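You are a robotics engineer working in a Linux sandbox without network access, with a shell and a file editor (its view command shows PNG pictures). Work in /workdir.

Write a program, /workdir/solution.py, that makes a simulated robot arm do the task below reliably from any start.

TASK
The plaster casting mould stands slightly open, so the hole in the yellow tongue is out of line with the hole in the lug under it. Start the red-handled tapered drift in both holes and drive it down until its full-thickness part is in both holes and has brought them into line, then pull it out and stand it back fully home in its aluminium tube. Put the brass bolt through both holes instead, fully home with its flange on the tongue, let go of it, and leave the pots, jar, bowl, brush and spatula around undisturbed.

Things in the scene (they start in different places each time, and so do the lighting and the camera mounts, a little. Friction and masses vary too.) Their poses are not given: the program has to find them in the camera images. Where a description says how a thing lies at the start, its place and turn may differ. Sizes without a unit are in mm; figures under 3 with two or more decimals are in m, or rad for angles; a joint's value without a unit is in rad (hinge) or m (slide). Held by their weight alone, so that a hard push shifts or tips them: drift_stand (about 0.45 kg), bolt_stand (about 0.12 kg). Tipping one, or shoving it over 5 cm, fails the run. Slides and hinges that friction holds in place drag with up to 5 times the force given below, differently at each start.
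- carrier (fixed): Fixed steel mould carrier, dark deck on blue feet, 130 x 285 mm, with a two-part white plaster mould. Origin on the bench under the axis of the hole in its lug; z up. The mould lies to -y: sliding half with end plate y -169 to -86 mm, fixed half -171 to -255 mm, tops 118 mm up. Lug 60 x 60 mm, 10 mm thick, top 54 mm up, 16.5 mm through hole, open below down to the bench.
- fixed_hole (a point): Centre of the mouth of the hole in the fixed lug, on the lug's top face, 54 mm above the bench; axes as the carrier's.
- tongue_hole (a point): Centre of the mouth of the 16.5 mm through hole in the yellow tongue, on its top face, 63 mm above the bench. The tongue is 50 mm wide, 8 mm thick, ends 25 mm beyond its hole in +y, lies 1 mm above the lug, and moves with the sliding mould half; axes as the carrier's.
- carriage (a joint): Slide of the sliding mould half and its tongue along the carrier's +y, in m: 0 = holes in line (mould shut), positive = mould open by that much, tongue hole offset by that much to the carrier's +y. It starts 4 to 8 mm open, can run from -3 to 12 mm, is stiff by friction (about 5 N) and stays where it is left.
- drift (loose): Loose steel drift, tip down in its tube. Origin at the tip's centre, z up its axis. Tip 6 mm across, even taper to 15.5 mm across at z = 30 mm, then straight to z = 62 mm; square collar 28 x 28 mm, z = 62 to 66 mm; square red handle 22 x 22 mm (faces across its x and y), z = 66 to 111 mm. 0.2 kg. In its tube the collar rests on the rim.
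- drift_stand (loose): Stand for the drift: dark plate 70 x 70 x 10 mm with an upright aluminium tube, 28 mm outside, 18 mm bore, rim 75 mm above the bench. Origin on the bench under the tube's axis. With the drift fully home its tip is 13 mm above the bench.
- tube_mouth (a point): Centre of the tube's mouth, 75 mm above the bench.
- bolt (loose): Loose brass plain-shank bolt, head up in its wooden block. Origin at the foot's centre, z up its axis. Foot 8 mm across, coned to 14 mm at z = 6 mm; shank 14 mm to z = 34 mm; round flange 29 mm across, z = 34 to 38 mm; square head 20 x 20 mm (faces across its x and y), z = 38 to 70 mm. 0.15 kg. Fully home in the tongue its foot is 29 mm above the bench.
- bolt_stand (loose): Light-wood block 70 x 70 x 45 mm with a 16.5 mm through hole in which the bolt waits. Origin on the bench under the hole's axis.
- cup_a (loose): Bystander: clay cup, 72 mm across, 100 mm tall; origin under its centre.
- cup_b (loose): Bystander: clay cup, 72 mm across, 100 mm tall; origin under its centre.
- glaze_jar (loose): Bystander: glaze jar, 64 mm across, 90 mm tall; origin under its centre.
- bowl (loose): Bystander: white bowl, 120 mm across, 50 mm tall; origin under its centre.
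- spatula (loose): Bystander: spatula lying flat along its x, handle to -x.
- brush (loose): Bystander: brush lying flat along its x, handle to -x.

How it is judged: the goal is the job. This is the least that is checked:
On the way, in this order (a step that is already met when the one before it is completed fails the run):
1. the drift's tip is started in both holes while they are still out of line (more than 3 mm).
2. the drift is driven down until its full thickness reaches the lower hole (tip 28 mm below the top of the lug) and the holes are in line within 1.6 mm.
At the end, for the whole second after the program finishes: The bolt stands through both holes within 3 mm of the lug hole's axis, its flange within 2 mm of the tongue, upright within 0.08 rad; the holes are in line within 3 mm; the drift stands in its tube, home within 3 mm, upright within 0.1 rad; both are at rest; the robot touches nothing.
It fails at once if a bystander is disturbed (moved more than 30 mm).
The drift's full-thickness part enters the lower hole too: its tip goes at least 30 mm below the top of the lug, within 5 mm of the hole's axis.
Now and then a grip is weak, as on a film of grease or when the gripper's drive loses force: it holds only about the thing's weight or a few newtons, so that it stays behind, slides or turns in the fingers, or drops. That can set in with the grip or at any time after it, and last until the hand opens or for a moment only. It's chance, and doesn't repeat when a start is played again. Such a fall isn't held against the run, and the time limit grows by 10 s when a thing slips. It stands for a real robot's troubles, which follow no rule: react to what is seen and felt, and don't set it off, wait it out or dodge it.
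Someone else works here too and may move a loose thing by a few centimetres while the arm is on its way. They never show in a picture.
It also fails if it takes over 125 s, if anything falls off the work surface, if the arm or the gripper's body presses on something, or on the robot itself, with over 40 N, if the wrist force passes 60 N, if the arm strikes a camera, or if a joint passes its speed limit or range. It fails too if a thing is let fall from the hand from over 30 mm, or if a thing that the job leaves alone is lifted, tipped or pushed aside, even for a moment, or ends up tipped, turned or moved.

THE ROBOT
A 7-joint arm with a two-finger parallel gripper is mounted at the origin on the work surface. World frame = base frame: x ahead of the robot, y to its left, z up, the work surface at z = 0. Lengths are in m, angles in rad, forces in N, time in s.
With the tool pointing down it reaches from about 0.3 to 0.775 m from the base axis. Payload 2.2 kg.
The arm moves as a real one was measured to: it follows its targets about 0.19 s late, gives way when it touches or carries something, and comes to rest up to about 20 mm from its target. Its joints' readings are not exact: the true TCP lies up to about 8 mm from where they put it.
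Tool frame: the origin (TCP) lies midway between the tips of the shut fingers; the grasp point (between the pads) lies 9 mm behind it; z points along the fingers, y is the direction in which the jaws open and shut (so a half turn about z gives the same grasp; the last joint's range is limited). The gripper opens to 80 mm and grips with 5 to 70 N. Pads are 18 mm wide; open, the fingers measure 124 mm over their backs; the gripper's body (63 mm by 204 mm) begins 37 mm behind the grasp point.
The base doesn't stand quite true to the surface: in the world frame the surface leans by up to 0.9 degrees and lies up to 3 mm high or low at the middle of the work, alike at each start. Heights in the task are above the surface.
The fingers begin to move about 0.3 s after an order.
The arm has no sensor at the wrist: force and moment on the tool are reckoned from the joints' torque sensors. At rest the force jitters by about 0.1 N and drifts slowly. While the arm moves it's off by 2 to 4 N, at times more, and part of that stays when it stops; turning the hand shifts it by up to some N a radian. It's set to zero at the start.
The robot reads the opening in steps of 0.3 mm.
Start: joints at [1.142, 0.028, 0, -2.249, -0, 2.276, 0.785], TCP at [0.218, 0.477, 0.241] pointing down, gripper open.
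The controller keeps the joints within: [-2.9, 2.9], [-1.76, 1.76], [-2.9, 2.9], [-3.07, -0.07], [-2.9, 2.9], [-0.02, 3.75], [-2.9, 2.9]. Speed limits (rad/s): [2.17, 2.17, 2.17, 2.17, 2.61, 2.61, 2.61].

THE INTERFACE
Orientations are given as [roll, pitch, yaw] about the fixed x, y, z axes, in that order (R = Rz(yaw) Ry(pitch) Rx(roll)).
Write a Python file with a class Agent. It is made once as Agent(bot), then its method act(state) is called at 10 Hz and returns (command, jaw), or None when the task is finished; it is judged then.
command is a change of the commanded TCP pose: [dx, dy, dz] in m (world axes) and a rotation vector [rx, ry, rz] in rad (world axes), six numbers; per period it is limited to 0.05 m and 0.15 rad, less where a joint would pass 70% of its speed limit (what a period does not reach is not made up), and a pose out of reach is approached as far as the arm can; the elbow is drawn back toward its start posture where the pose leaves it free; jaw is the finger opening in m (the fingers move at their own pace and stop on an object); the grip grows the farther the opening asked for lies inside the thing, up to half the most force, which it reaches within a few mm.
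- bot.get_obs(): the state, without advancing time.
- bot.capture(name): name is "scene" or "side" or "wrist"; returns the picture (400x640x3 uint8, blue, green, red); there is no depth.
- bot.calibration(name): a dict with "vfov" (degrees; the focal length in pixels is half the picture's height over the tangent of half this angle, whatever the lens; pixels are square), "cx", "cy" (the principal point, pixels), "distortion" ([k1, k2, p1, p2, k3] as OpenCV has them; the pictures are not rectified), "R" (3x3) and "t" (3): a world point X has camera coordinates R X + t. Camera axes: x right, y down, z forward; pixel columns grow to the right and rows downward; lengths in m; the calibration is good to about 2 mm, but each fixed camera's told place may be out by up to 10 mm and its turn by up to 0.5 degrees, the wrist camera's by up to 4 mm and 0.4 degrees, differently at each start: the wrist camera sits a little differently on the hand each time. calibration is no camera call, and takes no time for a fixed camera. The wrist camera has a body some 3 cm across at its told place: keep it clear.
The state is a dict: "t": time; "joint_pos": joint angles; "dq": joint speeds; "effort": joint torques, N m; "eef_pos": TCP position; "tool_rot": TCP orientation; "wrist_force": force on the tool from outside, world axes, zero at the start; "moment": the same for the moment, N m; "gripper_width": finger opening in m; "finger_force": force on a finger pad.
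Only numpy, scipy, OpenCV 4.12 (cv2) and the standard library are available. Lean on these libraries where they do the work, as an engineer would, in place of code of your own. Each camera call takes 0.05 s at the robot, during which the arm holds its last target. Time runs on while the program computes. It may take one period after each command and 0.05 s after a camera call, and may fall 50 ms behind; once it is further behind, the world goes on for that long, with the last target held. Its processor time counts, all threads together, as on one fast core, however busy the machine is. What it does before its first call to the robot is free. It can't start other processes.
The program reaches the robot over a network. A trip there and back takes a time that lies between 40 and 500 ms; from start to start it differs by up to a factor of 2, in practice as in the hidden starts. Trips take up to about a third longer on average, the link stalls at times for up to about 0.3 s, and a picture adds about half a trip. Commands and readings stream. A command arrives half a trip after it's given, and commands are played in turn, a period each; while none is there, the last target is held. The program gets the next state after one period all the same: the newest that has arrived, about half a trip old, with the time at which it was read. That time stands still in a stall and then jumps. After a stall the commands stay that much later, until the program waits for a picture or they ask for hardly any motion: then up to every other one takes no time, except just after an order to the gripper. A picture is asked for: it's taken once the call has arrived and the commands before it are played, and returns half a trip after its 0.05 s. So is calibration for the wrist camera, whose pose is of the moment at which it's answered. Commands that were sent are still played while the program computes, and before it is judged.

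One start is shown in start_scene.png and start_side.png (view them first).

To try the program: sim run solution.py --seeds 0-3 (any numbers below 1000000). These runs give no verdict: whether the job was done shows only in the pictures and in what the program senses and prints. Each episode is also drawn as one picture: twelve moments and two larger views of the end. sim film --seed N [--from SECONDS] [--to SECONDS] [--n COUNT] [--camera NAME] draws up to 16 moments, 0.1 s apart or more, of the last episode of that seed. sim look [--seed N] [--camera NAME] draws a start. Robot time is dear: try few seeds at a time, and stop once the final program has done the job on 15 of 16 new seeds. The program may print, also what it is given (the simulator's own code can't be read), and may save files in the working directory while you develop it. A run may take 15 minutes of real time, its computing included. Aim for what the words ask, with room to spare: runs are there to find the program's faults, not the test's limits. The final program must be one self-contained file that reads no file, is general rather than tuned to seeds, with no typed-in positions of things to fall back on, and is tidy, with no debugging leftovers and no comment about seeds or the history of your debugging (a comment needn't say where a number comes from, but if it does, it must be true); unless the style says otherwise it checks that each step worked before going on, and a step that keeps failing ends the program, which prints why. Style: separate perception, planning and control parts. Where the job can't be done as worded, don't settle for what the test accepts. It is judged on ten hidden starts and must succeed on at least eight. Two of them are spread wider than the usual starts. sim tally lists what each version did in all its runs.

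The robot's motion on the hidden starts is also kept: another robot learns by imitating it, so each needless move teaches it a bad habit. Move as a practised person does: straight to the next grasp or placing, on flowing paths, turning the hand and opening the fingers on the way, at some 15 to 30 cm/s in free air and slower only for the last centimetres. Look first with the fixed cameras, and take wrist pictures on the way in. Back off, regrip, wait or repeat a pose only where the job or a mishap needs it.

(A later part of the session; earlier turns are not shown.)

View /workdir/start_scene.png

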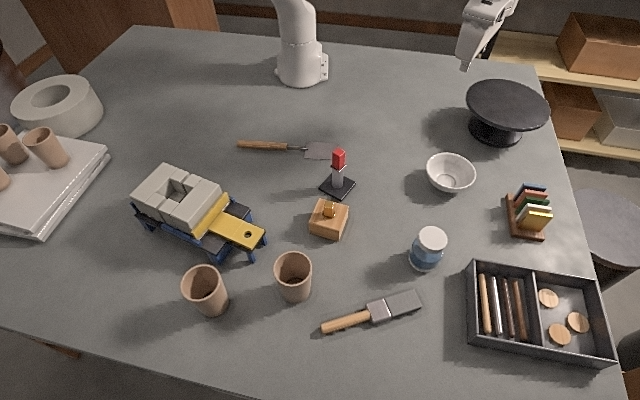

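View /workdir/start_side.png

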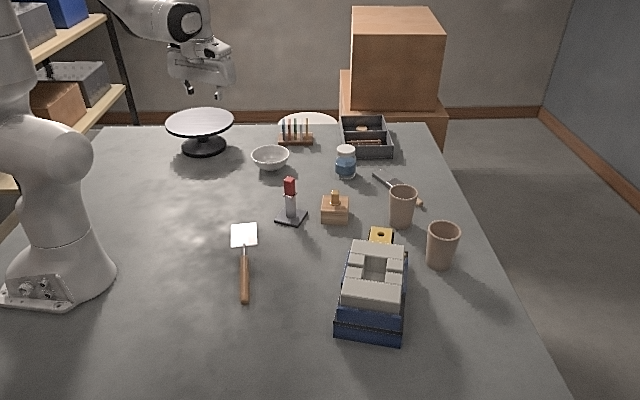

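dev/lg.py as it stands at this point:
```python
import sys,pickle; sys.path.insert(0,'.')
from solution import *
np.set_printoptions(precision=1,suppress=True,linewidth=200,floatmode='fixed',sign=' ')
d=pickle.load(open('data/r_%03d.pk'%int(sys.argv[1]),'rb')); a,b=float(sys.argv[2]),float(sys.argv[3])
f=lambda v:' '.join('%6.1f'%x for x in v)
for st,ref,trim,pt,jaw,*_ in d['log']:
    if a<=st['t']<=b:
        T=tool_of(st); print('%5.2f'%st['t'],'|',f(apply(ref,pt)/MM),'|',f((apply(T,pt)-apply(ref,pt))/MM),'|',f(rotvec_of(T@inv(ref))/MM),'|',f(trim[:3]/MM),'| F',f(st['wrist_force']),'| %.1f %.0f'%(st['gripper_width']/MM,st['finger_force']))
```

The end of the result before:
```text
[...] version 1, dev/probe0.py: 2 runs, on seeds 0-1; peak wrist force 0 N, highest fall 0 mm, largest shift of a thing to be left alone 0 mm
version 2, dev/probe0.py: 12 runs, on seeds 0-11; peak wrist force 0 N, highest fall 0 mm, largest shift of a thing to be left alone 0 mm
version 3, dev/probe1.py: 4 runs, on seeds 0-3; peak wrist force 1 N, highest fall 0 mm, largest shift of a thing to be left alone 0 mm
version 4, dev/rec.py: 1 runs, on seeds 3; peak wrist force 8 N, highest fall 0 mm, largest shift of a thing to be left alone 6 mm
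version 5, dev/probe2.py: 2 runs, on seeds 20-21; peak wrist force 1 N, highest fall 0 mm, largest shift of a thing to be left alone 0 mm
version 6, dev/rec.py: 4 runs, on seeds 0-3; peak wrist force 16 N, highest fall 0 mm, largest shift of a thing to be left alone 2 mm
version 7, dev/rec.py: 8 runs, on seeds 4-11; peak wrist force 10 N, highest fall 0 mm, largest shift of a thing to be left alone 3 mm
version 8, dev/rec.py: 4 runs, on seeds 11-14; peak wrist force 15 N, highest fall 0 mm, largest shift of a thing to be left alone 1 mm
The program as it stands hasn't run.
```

```bash
cd /workdir && python3 dev/lg.py 13 0 16; nproc
```

```text
 0.00 |  220.0  475.1  236.8 |   -1.9    2.0    0.5 |   -0.1    0.0    5.2 |    0.0    0.0    0.0 | F    0.0    0.0    0.0 | 80.6 0
 2.04 |  225.5  469.4  235.3 |   -7.4    7.7    2.0 |   -0.2    0.1   20.4 |    0.0    0.0    0.0 | F    0.1   -0.5    0.2 | 80.6 0
 2.14 |  234.2  460.4  233.0 |  -16.1   16.7    4.4 |   -0.4    0.2   44.3 |    0.0    0.0    0.0 | F   -0.0   -0.5    0.2 | 80.6 0
 2.24 |  245.7  448.5  229.8 |  -27.5   28.6    7.5 |   -0.6    0.3   75.9 |    0.0    0.0    0.0 | F    0.0   -0.4    0.2 | 80.6 0
 2.34 |  259.6  434.0  226.0 |  -41.5   43.1   11.4 |   -0.9    0.5  114.4 |    0.0    0.0    0.0 | F   -0.1   -0.5    0.2 | 80.6 0
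 2.44 |  275.6  417.4  221.6 |  -56.4   59.6   15.7 |    0.8   -0.5  156.7 |    0.0    0.0    0.0 | F   -0.6    0.6    1.7 | 80.6 0
 2.54 |  293.3  399.0  216.7 |  -70.4   75.8   19.0 |    2.8   -2.0  197.3 |    0.0    0.0    0.0 | F   -1.8    0.1    0.0 | 80.6 0
 2.64 |  312.4  379.2  211.5 |  -82.9   90.0   21.6 |    2.0   -2.0  230.8 |    0.0    0.0    0.0 | F   -1.5    0.6    0.8 | 74.3 0
 2.74 |  332.4  358.4  206.0 |  -93.6  101.7   24.2 |    0.9   -1.5  257.6 |    0.0    0.0    0.0 | F   -1.0    1.9    1.4 | 64.9 0
 2.84 |  352.9  337.0  200.4 | -102.3  111.0   26.7 |    0.6   -0.1  280.1 |    0.0    0.0    0.0 | F   -0.7    0.5    1.1 | 54.9 0
 2.94 |  373.7  315.4  194.7 | -109.0  117.7   29.0 |    0.9    1.2  297.5 |    0.0    0.0    0.0 | F   -0.6    1.3    1.3 | 47.3 0
 3.04 |  394.4  294.0  189.0 | -113.6  121.8   30.9 |    1.2    1.8  308.8 |    0.0    0.0    0.0 | F   -1.5    1.6   -0.5 | 46.3 0
 3.14 |  414.4  273.1  183.5 | -116.2  123.5   32.1 |    1.8    2.4  313.3 |    0.0    0.0    0.0 | F   -0.6    0.8    1.4 | 46.0 0
 3.24 |  433.6  253.2  178.2 | -116.9  123.1   32.6 |    2.5    2.6  311.0 |    0.0    0.0    0.0 | F   -1.4    1.0   -0.2 | 46.0 0
 3.34 |  451.5  234.6  173.3 | -115.6  120.3   32.7 |    3.3    2.0  302.1 |    0.0    0.0    0.0 | F   -0.9    1.3    0.8 | 46.0 0
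 3.43 |  467.7  217.8  168.9 | -114.5  117.0   33.6 |    4.9    0.2  292.3 |    0.0    0.0    0.0 | F   -0.5    1.2    1.2 | 46.0 0
 3.54 |  481.9  203.0  165.0 | -108.3  107.9   34.0 |    6.8   -3.9  267.2 |    0.0    0.0    0.0 | F   -0.6    0.1    0.5 | 46.0 0
 3.64 |  493.7  190.8  161.7 | -101.4   98.9   33.2 |    6.7   -8.8  249.1 |    0.0    0.0    0.0 | F   -0.5    1.1    1.7 | 46.0 0
 3.74 |  502.7  181.4  159.3 |  -93.0   86.7   29.6 |    4.1  -12.3  238.4 |    0.0    0.0    0.0 | F   -1.5    0.2    0.7 | 46.0 0
 3.84 |  508.6  175.3  157.6 |  -81.9   73.1   23.8 |    2.5   -9.9  213.9 |    0.0    0.0    0.0 | F   -2.1    0.2    0.2 | 46.0 0
 3.92 |  510.9  172.9  157.0 |  -70.1   61.4   18.3 |    3.1   -5.0  180.8 |    0.0    0.0    0.0 | F   -2.4    0.8    0.7 | 46.0 0
 4.04 |  511.0  172.8  157.0 |  -50.4   43.9   11.1 |    4.2    0.2  127.7 |    0.0    0.0    0.0 | F   -0.8   -0.7    1.2 | 46.0 0
 4.14 |  511.0  172.8  157.0 |  -34.0   31.2    6.9 |    3.1   -0.2   89.0 |    0.0    0.0    0.0 | F   -2.3    0.0    0.9 | 46.0 0
 4.23 |  511.0  172.8  157.0 |  -20.9   21.2    3.8 |    1.3   -2.1   60.3 |    0.0    0.0    0.0 | F   -1.1    1.3    0.4 | 46.0 0
 4.33 |  511.0  172.8  157.0 |  -10.2   11.9    0.7 |   -1.0   -3.4   36.5 |    0.0    0.0    0.0 | F   -1.6    0.9    0.2 | 46.0 0
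 4.42 |  511.8  172.9  153.0 |   -4.6    5.3    2.5 |   -2.8   -2.9   21.2 |   -0.8   -0.3    1.6 | F   -0.9    0.3    0.6 | 46.0 0
 5.29 |  514.6  173.3  147.0 |   -2.1   -0.2    6.6 |    0.3   -3.3   -6.5 |   -1.0   -0.3    1.9 | F   -1.3    0.9    0.6 | 46.0 0
 5.39 |  517.1  173.6  141.0 |   -4.6   -0.4   12.6 |    1.8   -0.9  -10.8 |   -1.2   -0.3    2.1 | F   -1.6    0.9    0.7 | 46.0 0
 5.49 |  517.4  173.7  135.0 |   -4.9   -0.5   18.6 |    1.9   -0.6  -11.2 |   -1.3   -0.4    2.3 | F   -1.6    0.7    0.7 | 46.0 0
 5.58 |  517.4  173.7  127.0 |   -4.9   -0.4   26.6 |    1.9   -0.7  -11.2 |   -1.1   -0.3    1.9 | F   -1.6    0.6    0.8 | 46.0 0
 5.69 |  517.4  173.7  119.0 |   -5.1   -0.1   34.2 |    2.9    0.4  -10.9 |   -0.9   -0.4    1.6 | F   -0.9    0.1    0.9 | 46.0 0
 5.78 |  517.4  173.7  111.3 |   -4.5    0.2   39.9 |    3.9    1.4   -5.5 |   -1.0   -0.6    1.6 | F   -1.4   -0.1    2.3 | 46.0 0
 5.89 |  517.4  173.7  103.8 |   -2.1   -0.2   42.8 |    3.8    0.5    1.9 |   -1.1   -0.6    1.6 | F   -1.6   -0.9    2.8 | 46.0 0
 5.98 |  517.4  173.7   96.3 |   -0.7   -1.0   44.9 |    2.9    0.3    4.6 |   -1.1   -0.2    1.7 | F   -0.7    0.4    2.4 | 46.0 0
 6.09 |  517.4  173.7   92.2 |   -0.4   -1.7   41.6 |    1.2    1.1    6.5 |   -1.0    0.2    1.9 | F   -1.8    0.1    2.0 | 46.0 0
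 6.18 |  517.4  173.7   89.9 |   -0.2   -1.9   36.8 |   -0.3    1.4    7.8 |   -1.0    0.2    1.9 | F   -0.3    0.1    2.8 | 46.0 0
 6.29 |  517.4  173.7   89.8 |   -0.1   -2.0   28.3 |   -1.9    1.2    9.0 |   -1.0    0.2    1.9 | F   -2.1    0.1    2.2 | 46.0 0
 6.39 |  517.4  173.7   89.8 |   -0.1   -2.1   20.6 |   -2.9    1.0    9.4 |   -1.0    0.2    1.9 | F   -0.4   -0.3    2.3 | 46.0 0
 6.49 |  517.4  173.7   89.8 |   -0.2   -2.1   13.1 |   -3.2    0.8    9.3 |   -1.0    0.2    1.9 | F   -1.1    0.2    2.0 | 46.0 0
 6.59 |  517.4  173.7   89.8 |   -0.4   -2.0    6.5 |   -2.6    0.6    7.9 |   -1.0    0.2    1.9 | F   -0.7    0.3    2.4 | 46.0 0
 6.69 |  517.4  173.7   89.8 |   -0.5   -2.1    1.9 |   -2.8    0.2    7.7 |   -1.0    0.2    1.9 | F   -1.0   -0.7    0.8 | 46.0 0
 6.79 |  517.4  173.7   89.8 |   -0.5   -2.2   -0.6 |   -3.5   -0.2    7.8 |   -1.0    0.2    1.9 | F   -1.1   -0.2    0.9 | 46.0 0
 6.89 |  517.4  173.7   89.8 |   -0.5   -2.2   -1.2 |   -3.6   -0.7    4.3 |   -1.0    0.2    1.9 | F   -0.2    0.7    0.7 | 46.0 0
 6.99 |  517.4  173.7   89.8 |   -0.5   -1.8   -1.2 |   -3.2   -1.1    0.5 |   -1.0    0.2    1.9 | F   -0.5    0.6    1.2 | 46.0 0
 7.09 |  517.4  173.7   89.8 |   -0.7   -0.9   -1.2 |   -2.4   -1.3   -1.1 |   -1.0    0.2    1.9 | F   -0.5    0.4    1.7 | 41.3 0
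 7.19 |  517.4  173.7   89.8 |   -0.9   -0.2   -1.2 |   -1.1   -1.1   -2.0 |   -1.0    0.2    1.9 | F   -1.9   -0.3    1.8 | 32.0 0
 7.29 |  517.4  173.7   89.8 |   -0.9    0.0   -1.3 |   -0.2   -1.0   -2.4 |   -1.0    0.2    1.9 | F   -1.0   -0.1    1.6 | 22.0 1
 7.39 |  518.5  173.6   18.8 |   -0.7   -0.0   -4.9 |    0.1   -1.4   -2.7 |   -1.0    0.2    1.9 | F   -1.8   -0.4    4.6 | 21.6 35
 7.48 |  518.5  173.6   28.3 |   -0.5    0.0  -14.4 |    0.3   -2.1   -2.9 |   -1.0    0.2    1.9 | F   -1.8   -1.0    5.0 | 21.6 35
 7.59 |  518.5  173.6   42.0 |   -0.4    0.0  -28.2 |    0.4   -2.4   -3.0 |   -1.0    0.2    1.9 | F   -1.8   -1.3    4.6 | 21.6 35
 7.69 |  518.5  173.6   58.1 |   -0.4    0.0  -44.3 |    0.5   -2.3   -3.0 |   -1.0    0.2    1.9 | F   -1.7   -1.2    4.4 | 21.6 35
 7.79 |  518.5  173.6   75.0 |   -0.3    0.0  -61.2 |    0.7   -2.3   -3.1 |   -1.0    0.2    1.9 | F   -1.4   -1.4    3.7 | 21.6 35
 7.88 |  518.5  173.6   90.9 |   -0.3    0.1  -76.8 |    1.6   -2.2   -3.5 |   -1.0    0.2    1.9 | F   -0.5   -0.7   -1.6 | 21.6 35
 7.97 |  518.5  173.6  104.0 |   -0.7   -0.1  -88.0 |    1.9    0.1   -3.9 |   -1.0    0.2    1.9 | F   -1.4   -1.3   -3.1 | 21.6 35
 8.08 |  518.7  170.8  112.6 |   -0.8    2.1  -88.9 |    0.9    1.0    5.7 |   -1.0    0.2    1.9 | F    0.6    0.2   -4.2 | 21.6 35
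 8.19 |  519.8  159.4  115.0 |   -1.7   13.8  -77.9 |   -1.1    0.6   46.4 |   -1.0    0.2    1.9 | F   -0.5    0.4   -4.1 | 21.6 35
 8.29 |  521.4  140.7  115.0 |   -3.8   33.1  -62.1 |   -2.3   -0.1  112.8 |   -1.0    0.2    1.9 | F    0.6   -0.8   -4.7 | 21.6 35
 8.39 |  523.6  116.6  115.0 |   -6.9   58.0  -45.1 |   -2.4   -0.5  198.3 |   -1.0    0.2    1.9 | F   -1.0    0.0   -3.5 | 21.6 35
 8.49 |  526.2   88.9  115.0 |  -10.3   86.1  -29.0 |   -2.1   -0.8  296.2 |   -1.0    0.2    1.9 | F    0.1    0.7   -3.5 | 21.6 35
 8.58 |  528.8   59.3  115.0 |  -13.5  115.1  -16.6 |   -0.9   -1.2  396.3 |   -1.0    0.2    1.9 | F   -0.8    0.8   -2.2 | 21.6 35
 8.68 |  531.5   29.6  115.0 |  -15.7  140.2   -7.5 |    0.8   -1.5  479.0 |   -1.0    0.2    1.9 | F   -0.3    2.5   -2.2 | 21.6 35
 8.79 |  534.1    1.7  115.0 |  -13.6  156.5   -2.7 |    1.3   -7.8  527.6 |   -1.0    0.2    1.9 | F   -0.7    3.0   -0.8 | 21.6 35
 8.89 |  536.3  -22.7  115.0 |  -12.1  162.5   -1.7 |   -0.6   -8.7  548.3 |   -1.0    0.2    1.9 | F   -0.7    3.1   -0.8 | 21.6 35
 8.99 |  538.1  -41.8  115.0 |  -11.1  157.2   -1.9 |   -3.0   -6.5  534.5 |   -1.0    0.2    1.9 | F   -0.7    1.7   -1.7 | 21.6 35
 9.09 |  539.2  -53.9  113.2 |  -10.0  141.4    0.1 |   -3.3   -4.6  483.9 |   -1.0    0.2    1.9 | F   -1.0    1.6   -1.8 | 21.6 35
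 9.19 |  539.5  -57.2  106.0 |   -8.4  115.3    7.7 |   -2.1   -4.2  396.4 |   -1.0    0.2    1.9 | F   -1.0    1.6   -2.0 | 21.6 35
 9.29 |  539.5  -57.2  103.0 |   -6.5   86.0   11.3 |   -0.6   -5.0  296.9 |   -1.0    0.2    1.9 | F   -0.4    1.4   -1.8 | 21.6 35
 9.39 |  539.5  -57.2  103.0 |   -5.6   58.7   11.6 |    1.0   -5.8  203.3 |   -1.0    0.2    1.9 | F   -0.8    2.6   -2.2 | 21.6 35
 9.48 |  539.5  -57.2  103.0 |   -5.9   37.1   11.8 |    2.6   -6.5  128.2 |   -1.0    0.2    1.9 | F   -0.8    0.1   -2.3 | 21.6 35
 9.58 |  539.5  -57.2  103.0 |   -6.9   18.7   11.8 |    4.1   -6.9   63.5 |   -1.0    0.2    1.9 | F   -0.7    1.6   -1.4 | 21.6 35
 9.69 |  539.1  -58.7   99.2 |   -8.3    7.6   13.2 |    4.2   -2.6   21.1 |    1.7   -0.5    4.1 | F   -1.7    1.9   -0.9 | 21.6 35
10.63 |  539.9  -61.8   93.2 |   -5.6    4.5    5.8 |   -6.9    3.8   -2.1 |    2.2   -0.5    4.4 | F   -0.8    1.6   -0.5 | 21.6 35
10.75 |  540.9  -65.5   87.2 |   -6.5    8.2   11.8 |   -8.8    5.1   -2.1 |    2.6   -0.6    4.6 | F   -0.7    1.5   -0.5 | 21.6 35
10.85 |  541.5  -67.7   81.2 |   -7.1   10.4   17.8 |   -9.9    6.0   -2.1 |    2.8   -0.6    4.8 | F   -0.8    1.4   -0.4 | 21.6 35
10.95 |  541.5  -67.8   75.2 |   -7.1   10.5   23.8 |   -9.9    5.9   -2.1 |    3.0   -0.8    4.5 | F   -1.1    1.3   -0.5 | 21.6 35
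11.05 |  541.5  -67.8   73.0 |   -4.6   10.0   26.4 |   -9.7    3.5    0.8 |    2.5   -0.8    4.1 | F   -2.1    0.1   -1.2 | 21.6 35
11.15 |  541.5  -67.8   70.8 |   -0.9    7.5   27.6 |  -10.2    2.3    6.5 |    1.9   -0.5    4.0 | F   -2.3    1.8   -1.2 | 21.6 35
11.25 |  541.5  -67.8   68.6 |    1.2    3.8   25.7 |   -9.4    3.1    8.3 |    1.2   -0.0    3.8 | F   -0.8    1.4   -0.9 | 21.6 35
11.35 |  541.5  -67.8   66.4 |    2.5    0.2   22.2 |   -8.1    3.1    9.0 |    0.6    0.4    3.7 | F   -0.1    1.8   -0.6 | 21.6 35
11.45 |  541.2  -68.4   64.2 |    3.2   -1.4   17.9 |   -6.5    3.4    9.2 |    0.4    0.6    3.8 | F   -1.0    0.5   -0.3 | 21.6 35
11.55 |  540.8  -69.2   62.0 |    3.6   -1.4   14.4 |   -4.9    4.4    8.7 |    0.3    1.0    3.9 | F   -1.2    0.9   -1.1 | 21.6 35
11.65 |  540.6  -69.6   59.8 |    4.0   -1.0   13.0 |   -3.5    4.5    6.6 |   -0.0    1.2    3.9 | F    0.2    1.0   -0.6 | 21.6 35
11.75 |  540.6  -69.6   57.6 |    4.3   -0.7   12.9 |   -1.9    3.7    4.7 |   -0.0    1.2    3.9 | F   -1.3    0.5   -0.2 | 21.6 35
11.84 |  540.6  -69.6   55.4 |    4.2   -0.4   13.1 |   -0.7    2.8    1.4 |   -0.0    1.2    3.9 | F   -0.6   -0.3   -0.3 | 21.6 35
11.93 |  540.6  -69.6   53.2 |    3.8   -0.3   13.3 |   -0.3    2.3   -3.1 |   -0.0    1.2    3.9 | F   -0.0    0.9   -0.3 | 21.6 35
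12.05 |  540.6  -69.6   51.8 |    3.2   -0.2   12.2 |    0.5    1.7   -4.4 |   -0.0    1.2    3.9 | F   -1.5    1.6    4.7 | 21.6 35
12.15 |  540.6  -69.6   50.2 |    4.0   -0.3   13.7 |    1.4   -1.6   -5.0 |   -0.0    1.2    3.9 | F   -1.1    1.1    4.1 | 21.6 35
12.25 |  540.6  -69.6   48.8 |    4.5   -0.4   15.2 |    2.2   -3.5   -5.6 |   -0.0    1.2    3.9 | F   -1.6    0.7    4.5 | 21.6 35
12.35 |  540.6  -69.6   47.5 |    4.9   -0.4   16.4 |    2.8   -5.5   -7.4 |   -0.0    1.2    3.9 | F   -1.5    0.1    5.8 | 21.6 35
12.45 |  540.6  -69.6   46.5 |    5.4   -0.3   17.4 |    3.3   -7.7   -9.2 |   -0.0    1.2    3.9 | F   -2.0    0.6    7.0 | 21.6 35
12.55 |  540.6  -69.6   45.4 |    5.9   -0.2   18.5 |    3.8   -9.9   -9.5 |   -0.0    1.2    3.9 | F   -2.8    0.5    6.9 | 21.6 35
12.64 |  540.5  -69.7   44.5 |    6.2   -0.2   19.3 |    3.3  -11.1   -8.5 |   -0.0    1.2    3.9 | F   -3.1    0.8    7.8 | 21.6 35
12.74 |  540.5  -69.7   43.7 |    6.5   -0.1   20.1 |    1.7  -12.0   -6.9 |   -0.0    1.2    3.9 | F   -2.7    0.2    8.1 | 21.6 35
12.85 |  540.5  -69.7   43.1 |    6.9    0.0   20.7 |    0.8  -13.4   -5.9 |   -0.0    1.2    3.9 | F   -3.4    0.4    9.4 | 21.6 35
12.95 |  540.5  -69.8   42.6 |    7.2   -0.0   21.2 |    0.7  -14.3   -5.7 |   -0.0    1.2    3.9 | F   -4.0    1.0    9.6 | 21.6 35
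13.04 |  540.5  -69.8   42.0 |    7.4    0.0   21.7 |    0.8  -15.2   -5.5 |   -0.0    1.2    3.9 | F   -3.9    1.3   10.6 | 21.6 35
13.14 |  541.1  -68.6   67.2 |    7.0   -1.2   -3.4 |    1.0  -16.1   -5.5 |   -0.0    1.2    3.9 | F   -4.1    2.0   11.5 | 21.6 35
13.25 |  541.1  -68.6   75.8 |    7.2   -1.2  -12.1 |    1.1  -17.2   -5.5 |   -0.0    1.2    3.9 | F   -4.6    1.5   12.0 | 21.6 35
13.35 |  541.1  -68.6   87.1 |    7.5   -1.3  -23.4 |    1.2  -18.1   -5.6 |   -0.0    1.2    3.9 | F   -4.9    1.5   12.4 | 21.6 35
13.45 |  541.6  -67.6   98.5 |    7.1   -2.2  -34.8 |    1.3  -18.7   -0.1 |   -0.0    1.2    3.9 | F   -4.0    2.1   12.0 | 21.6 35
13.55 |  542.6  -65.6  107.7 |    6.2   -4.2  -44.0 |    1.1  -19.1   11.1 |   -0.0    1.2    3.9 | F   -4.6    1.8   13.3 | 21.6 35
13.65 |  542.6  -65.6  111.9 |    6.2   -3.7  -47.0 |    0.8  -19.0   11.3 |   -0.0    1.2    3.9 | F   -1.7    0.3   -3.7 | 21.6 35
13.75 |  542.6  -65.6  108.8 |    3.6   -1.9  -40.5 |    2.2  -10.1   11.9 |   -0.0    1.2    3.9 | F   -0.9   -0.1   -3.7 | 21.6 35
13.85 |  542.6  -65.6  105.8 |    1.8   -0.9  -32.7 |    3.9   -2.8   12.2 |   -0.0    1.2    3.9 | F   -1.6    1.1   -4.7 | 21.6 35
13.94 |  542.6  -65.6  105.8 |    1.8   -0.6  -24.9 |    4.6    0.0   10.7 |   -0.0    1.2    3.9 | F   -1.3    1.0   -3.0 | 21.6 35
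14.05 |  542.6  -65.6  105.8 |    3.1    0.4  -12.8 |    3.8    0.6    5.4 |   -0.0    1.2    3.9 | F   -1.3    0.6   -2.3 | 21.6 35
14.15 |  542.6  -65.6  105.8 |    4.2    2.5   -2.6 |    3.8   -0.4    1.4 |   -0.0    1.2    3.9 | F   -1.3    1.2   -2.2 | 21.6 35
14.25 |  542.7  -65.7  101.8 |    5.9    3.1    6.0 |    3.7   -6.4   -0.2 |   -2.4    0.5    4.6 | F   -0.7    1.8   -0.8 | 21.6 35
15.21 |  542.1  -66.2   95.8 |    4.8    1.8    8.6 |    2.0    0.1   -4.3 |   -2.9    0.4    4.7 | F   -0.4    0.9    0.2 | 21.6 35
15.31 |  541.2  -66.9   89.8 |    5.7    2.5   14.6 |    3.0   -0.1   -4.3 |   -3.3    0.3    4.8 | F   -0.3    1.0    0.4 | 21.6 35
15.41 |  540.6  -67.4   83.8 |    6.3    3.0   20.6 |    3.8   -0.2   -4.2 |   -3.5    0.2    4.9 | F   -0.3    1.0    0.5 | 21.6 35
15.51 |  540.4  -67.6   77.8 |    6.5    3.1   26.6 |    3.9   -0.2   -4.2 |   -3.7    0.1    4.7 | F   -0.5    1.0    0.3 | 21.6 35
15.61 |  540.4  -67.6   75.6 |    5.6    2.8   27.9 |    2.4    0.9   -1.5 |   -3.6    0.2    4.7 | F    1.2    1.2    0.3 | 21.6 35
15.71 |  540.4  -67.6   73.4 |    3.5    2.5   27.0 |    1.6    1.7    6.4 |   -3.7    0.1    4.7 | F    0.2    0.3    0.7 | 21.6 35
15.81 |  540.4  -67.6   71.2 |    1.6    1.8   24.6 |    1.1    2.1   11.8 |   -3.4   -0.0    4.7 | F   -0.1    1.4   -0.4 | 21.6 35
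15.91 |  540.4  -67.6   69.0 |    0.2    1.0   21.5 |    0.1    1.9   13.8 |   -3.2   -0.0    4.7 | F   -1.3    0.9   -0.7 | 21.6 35
4
```

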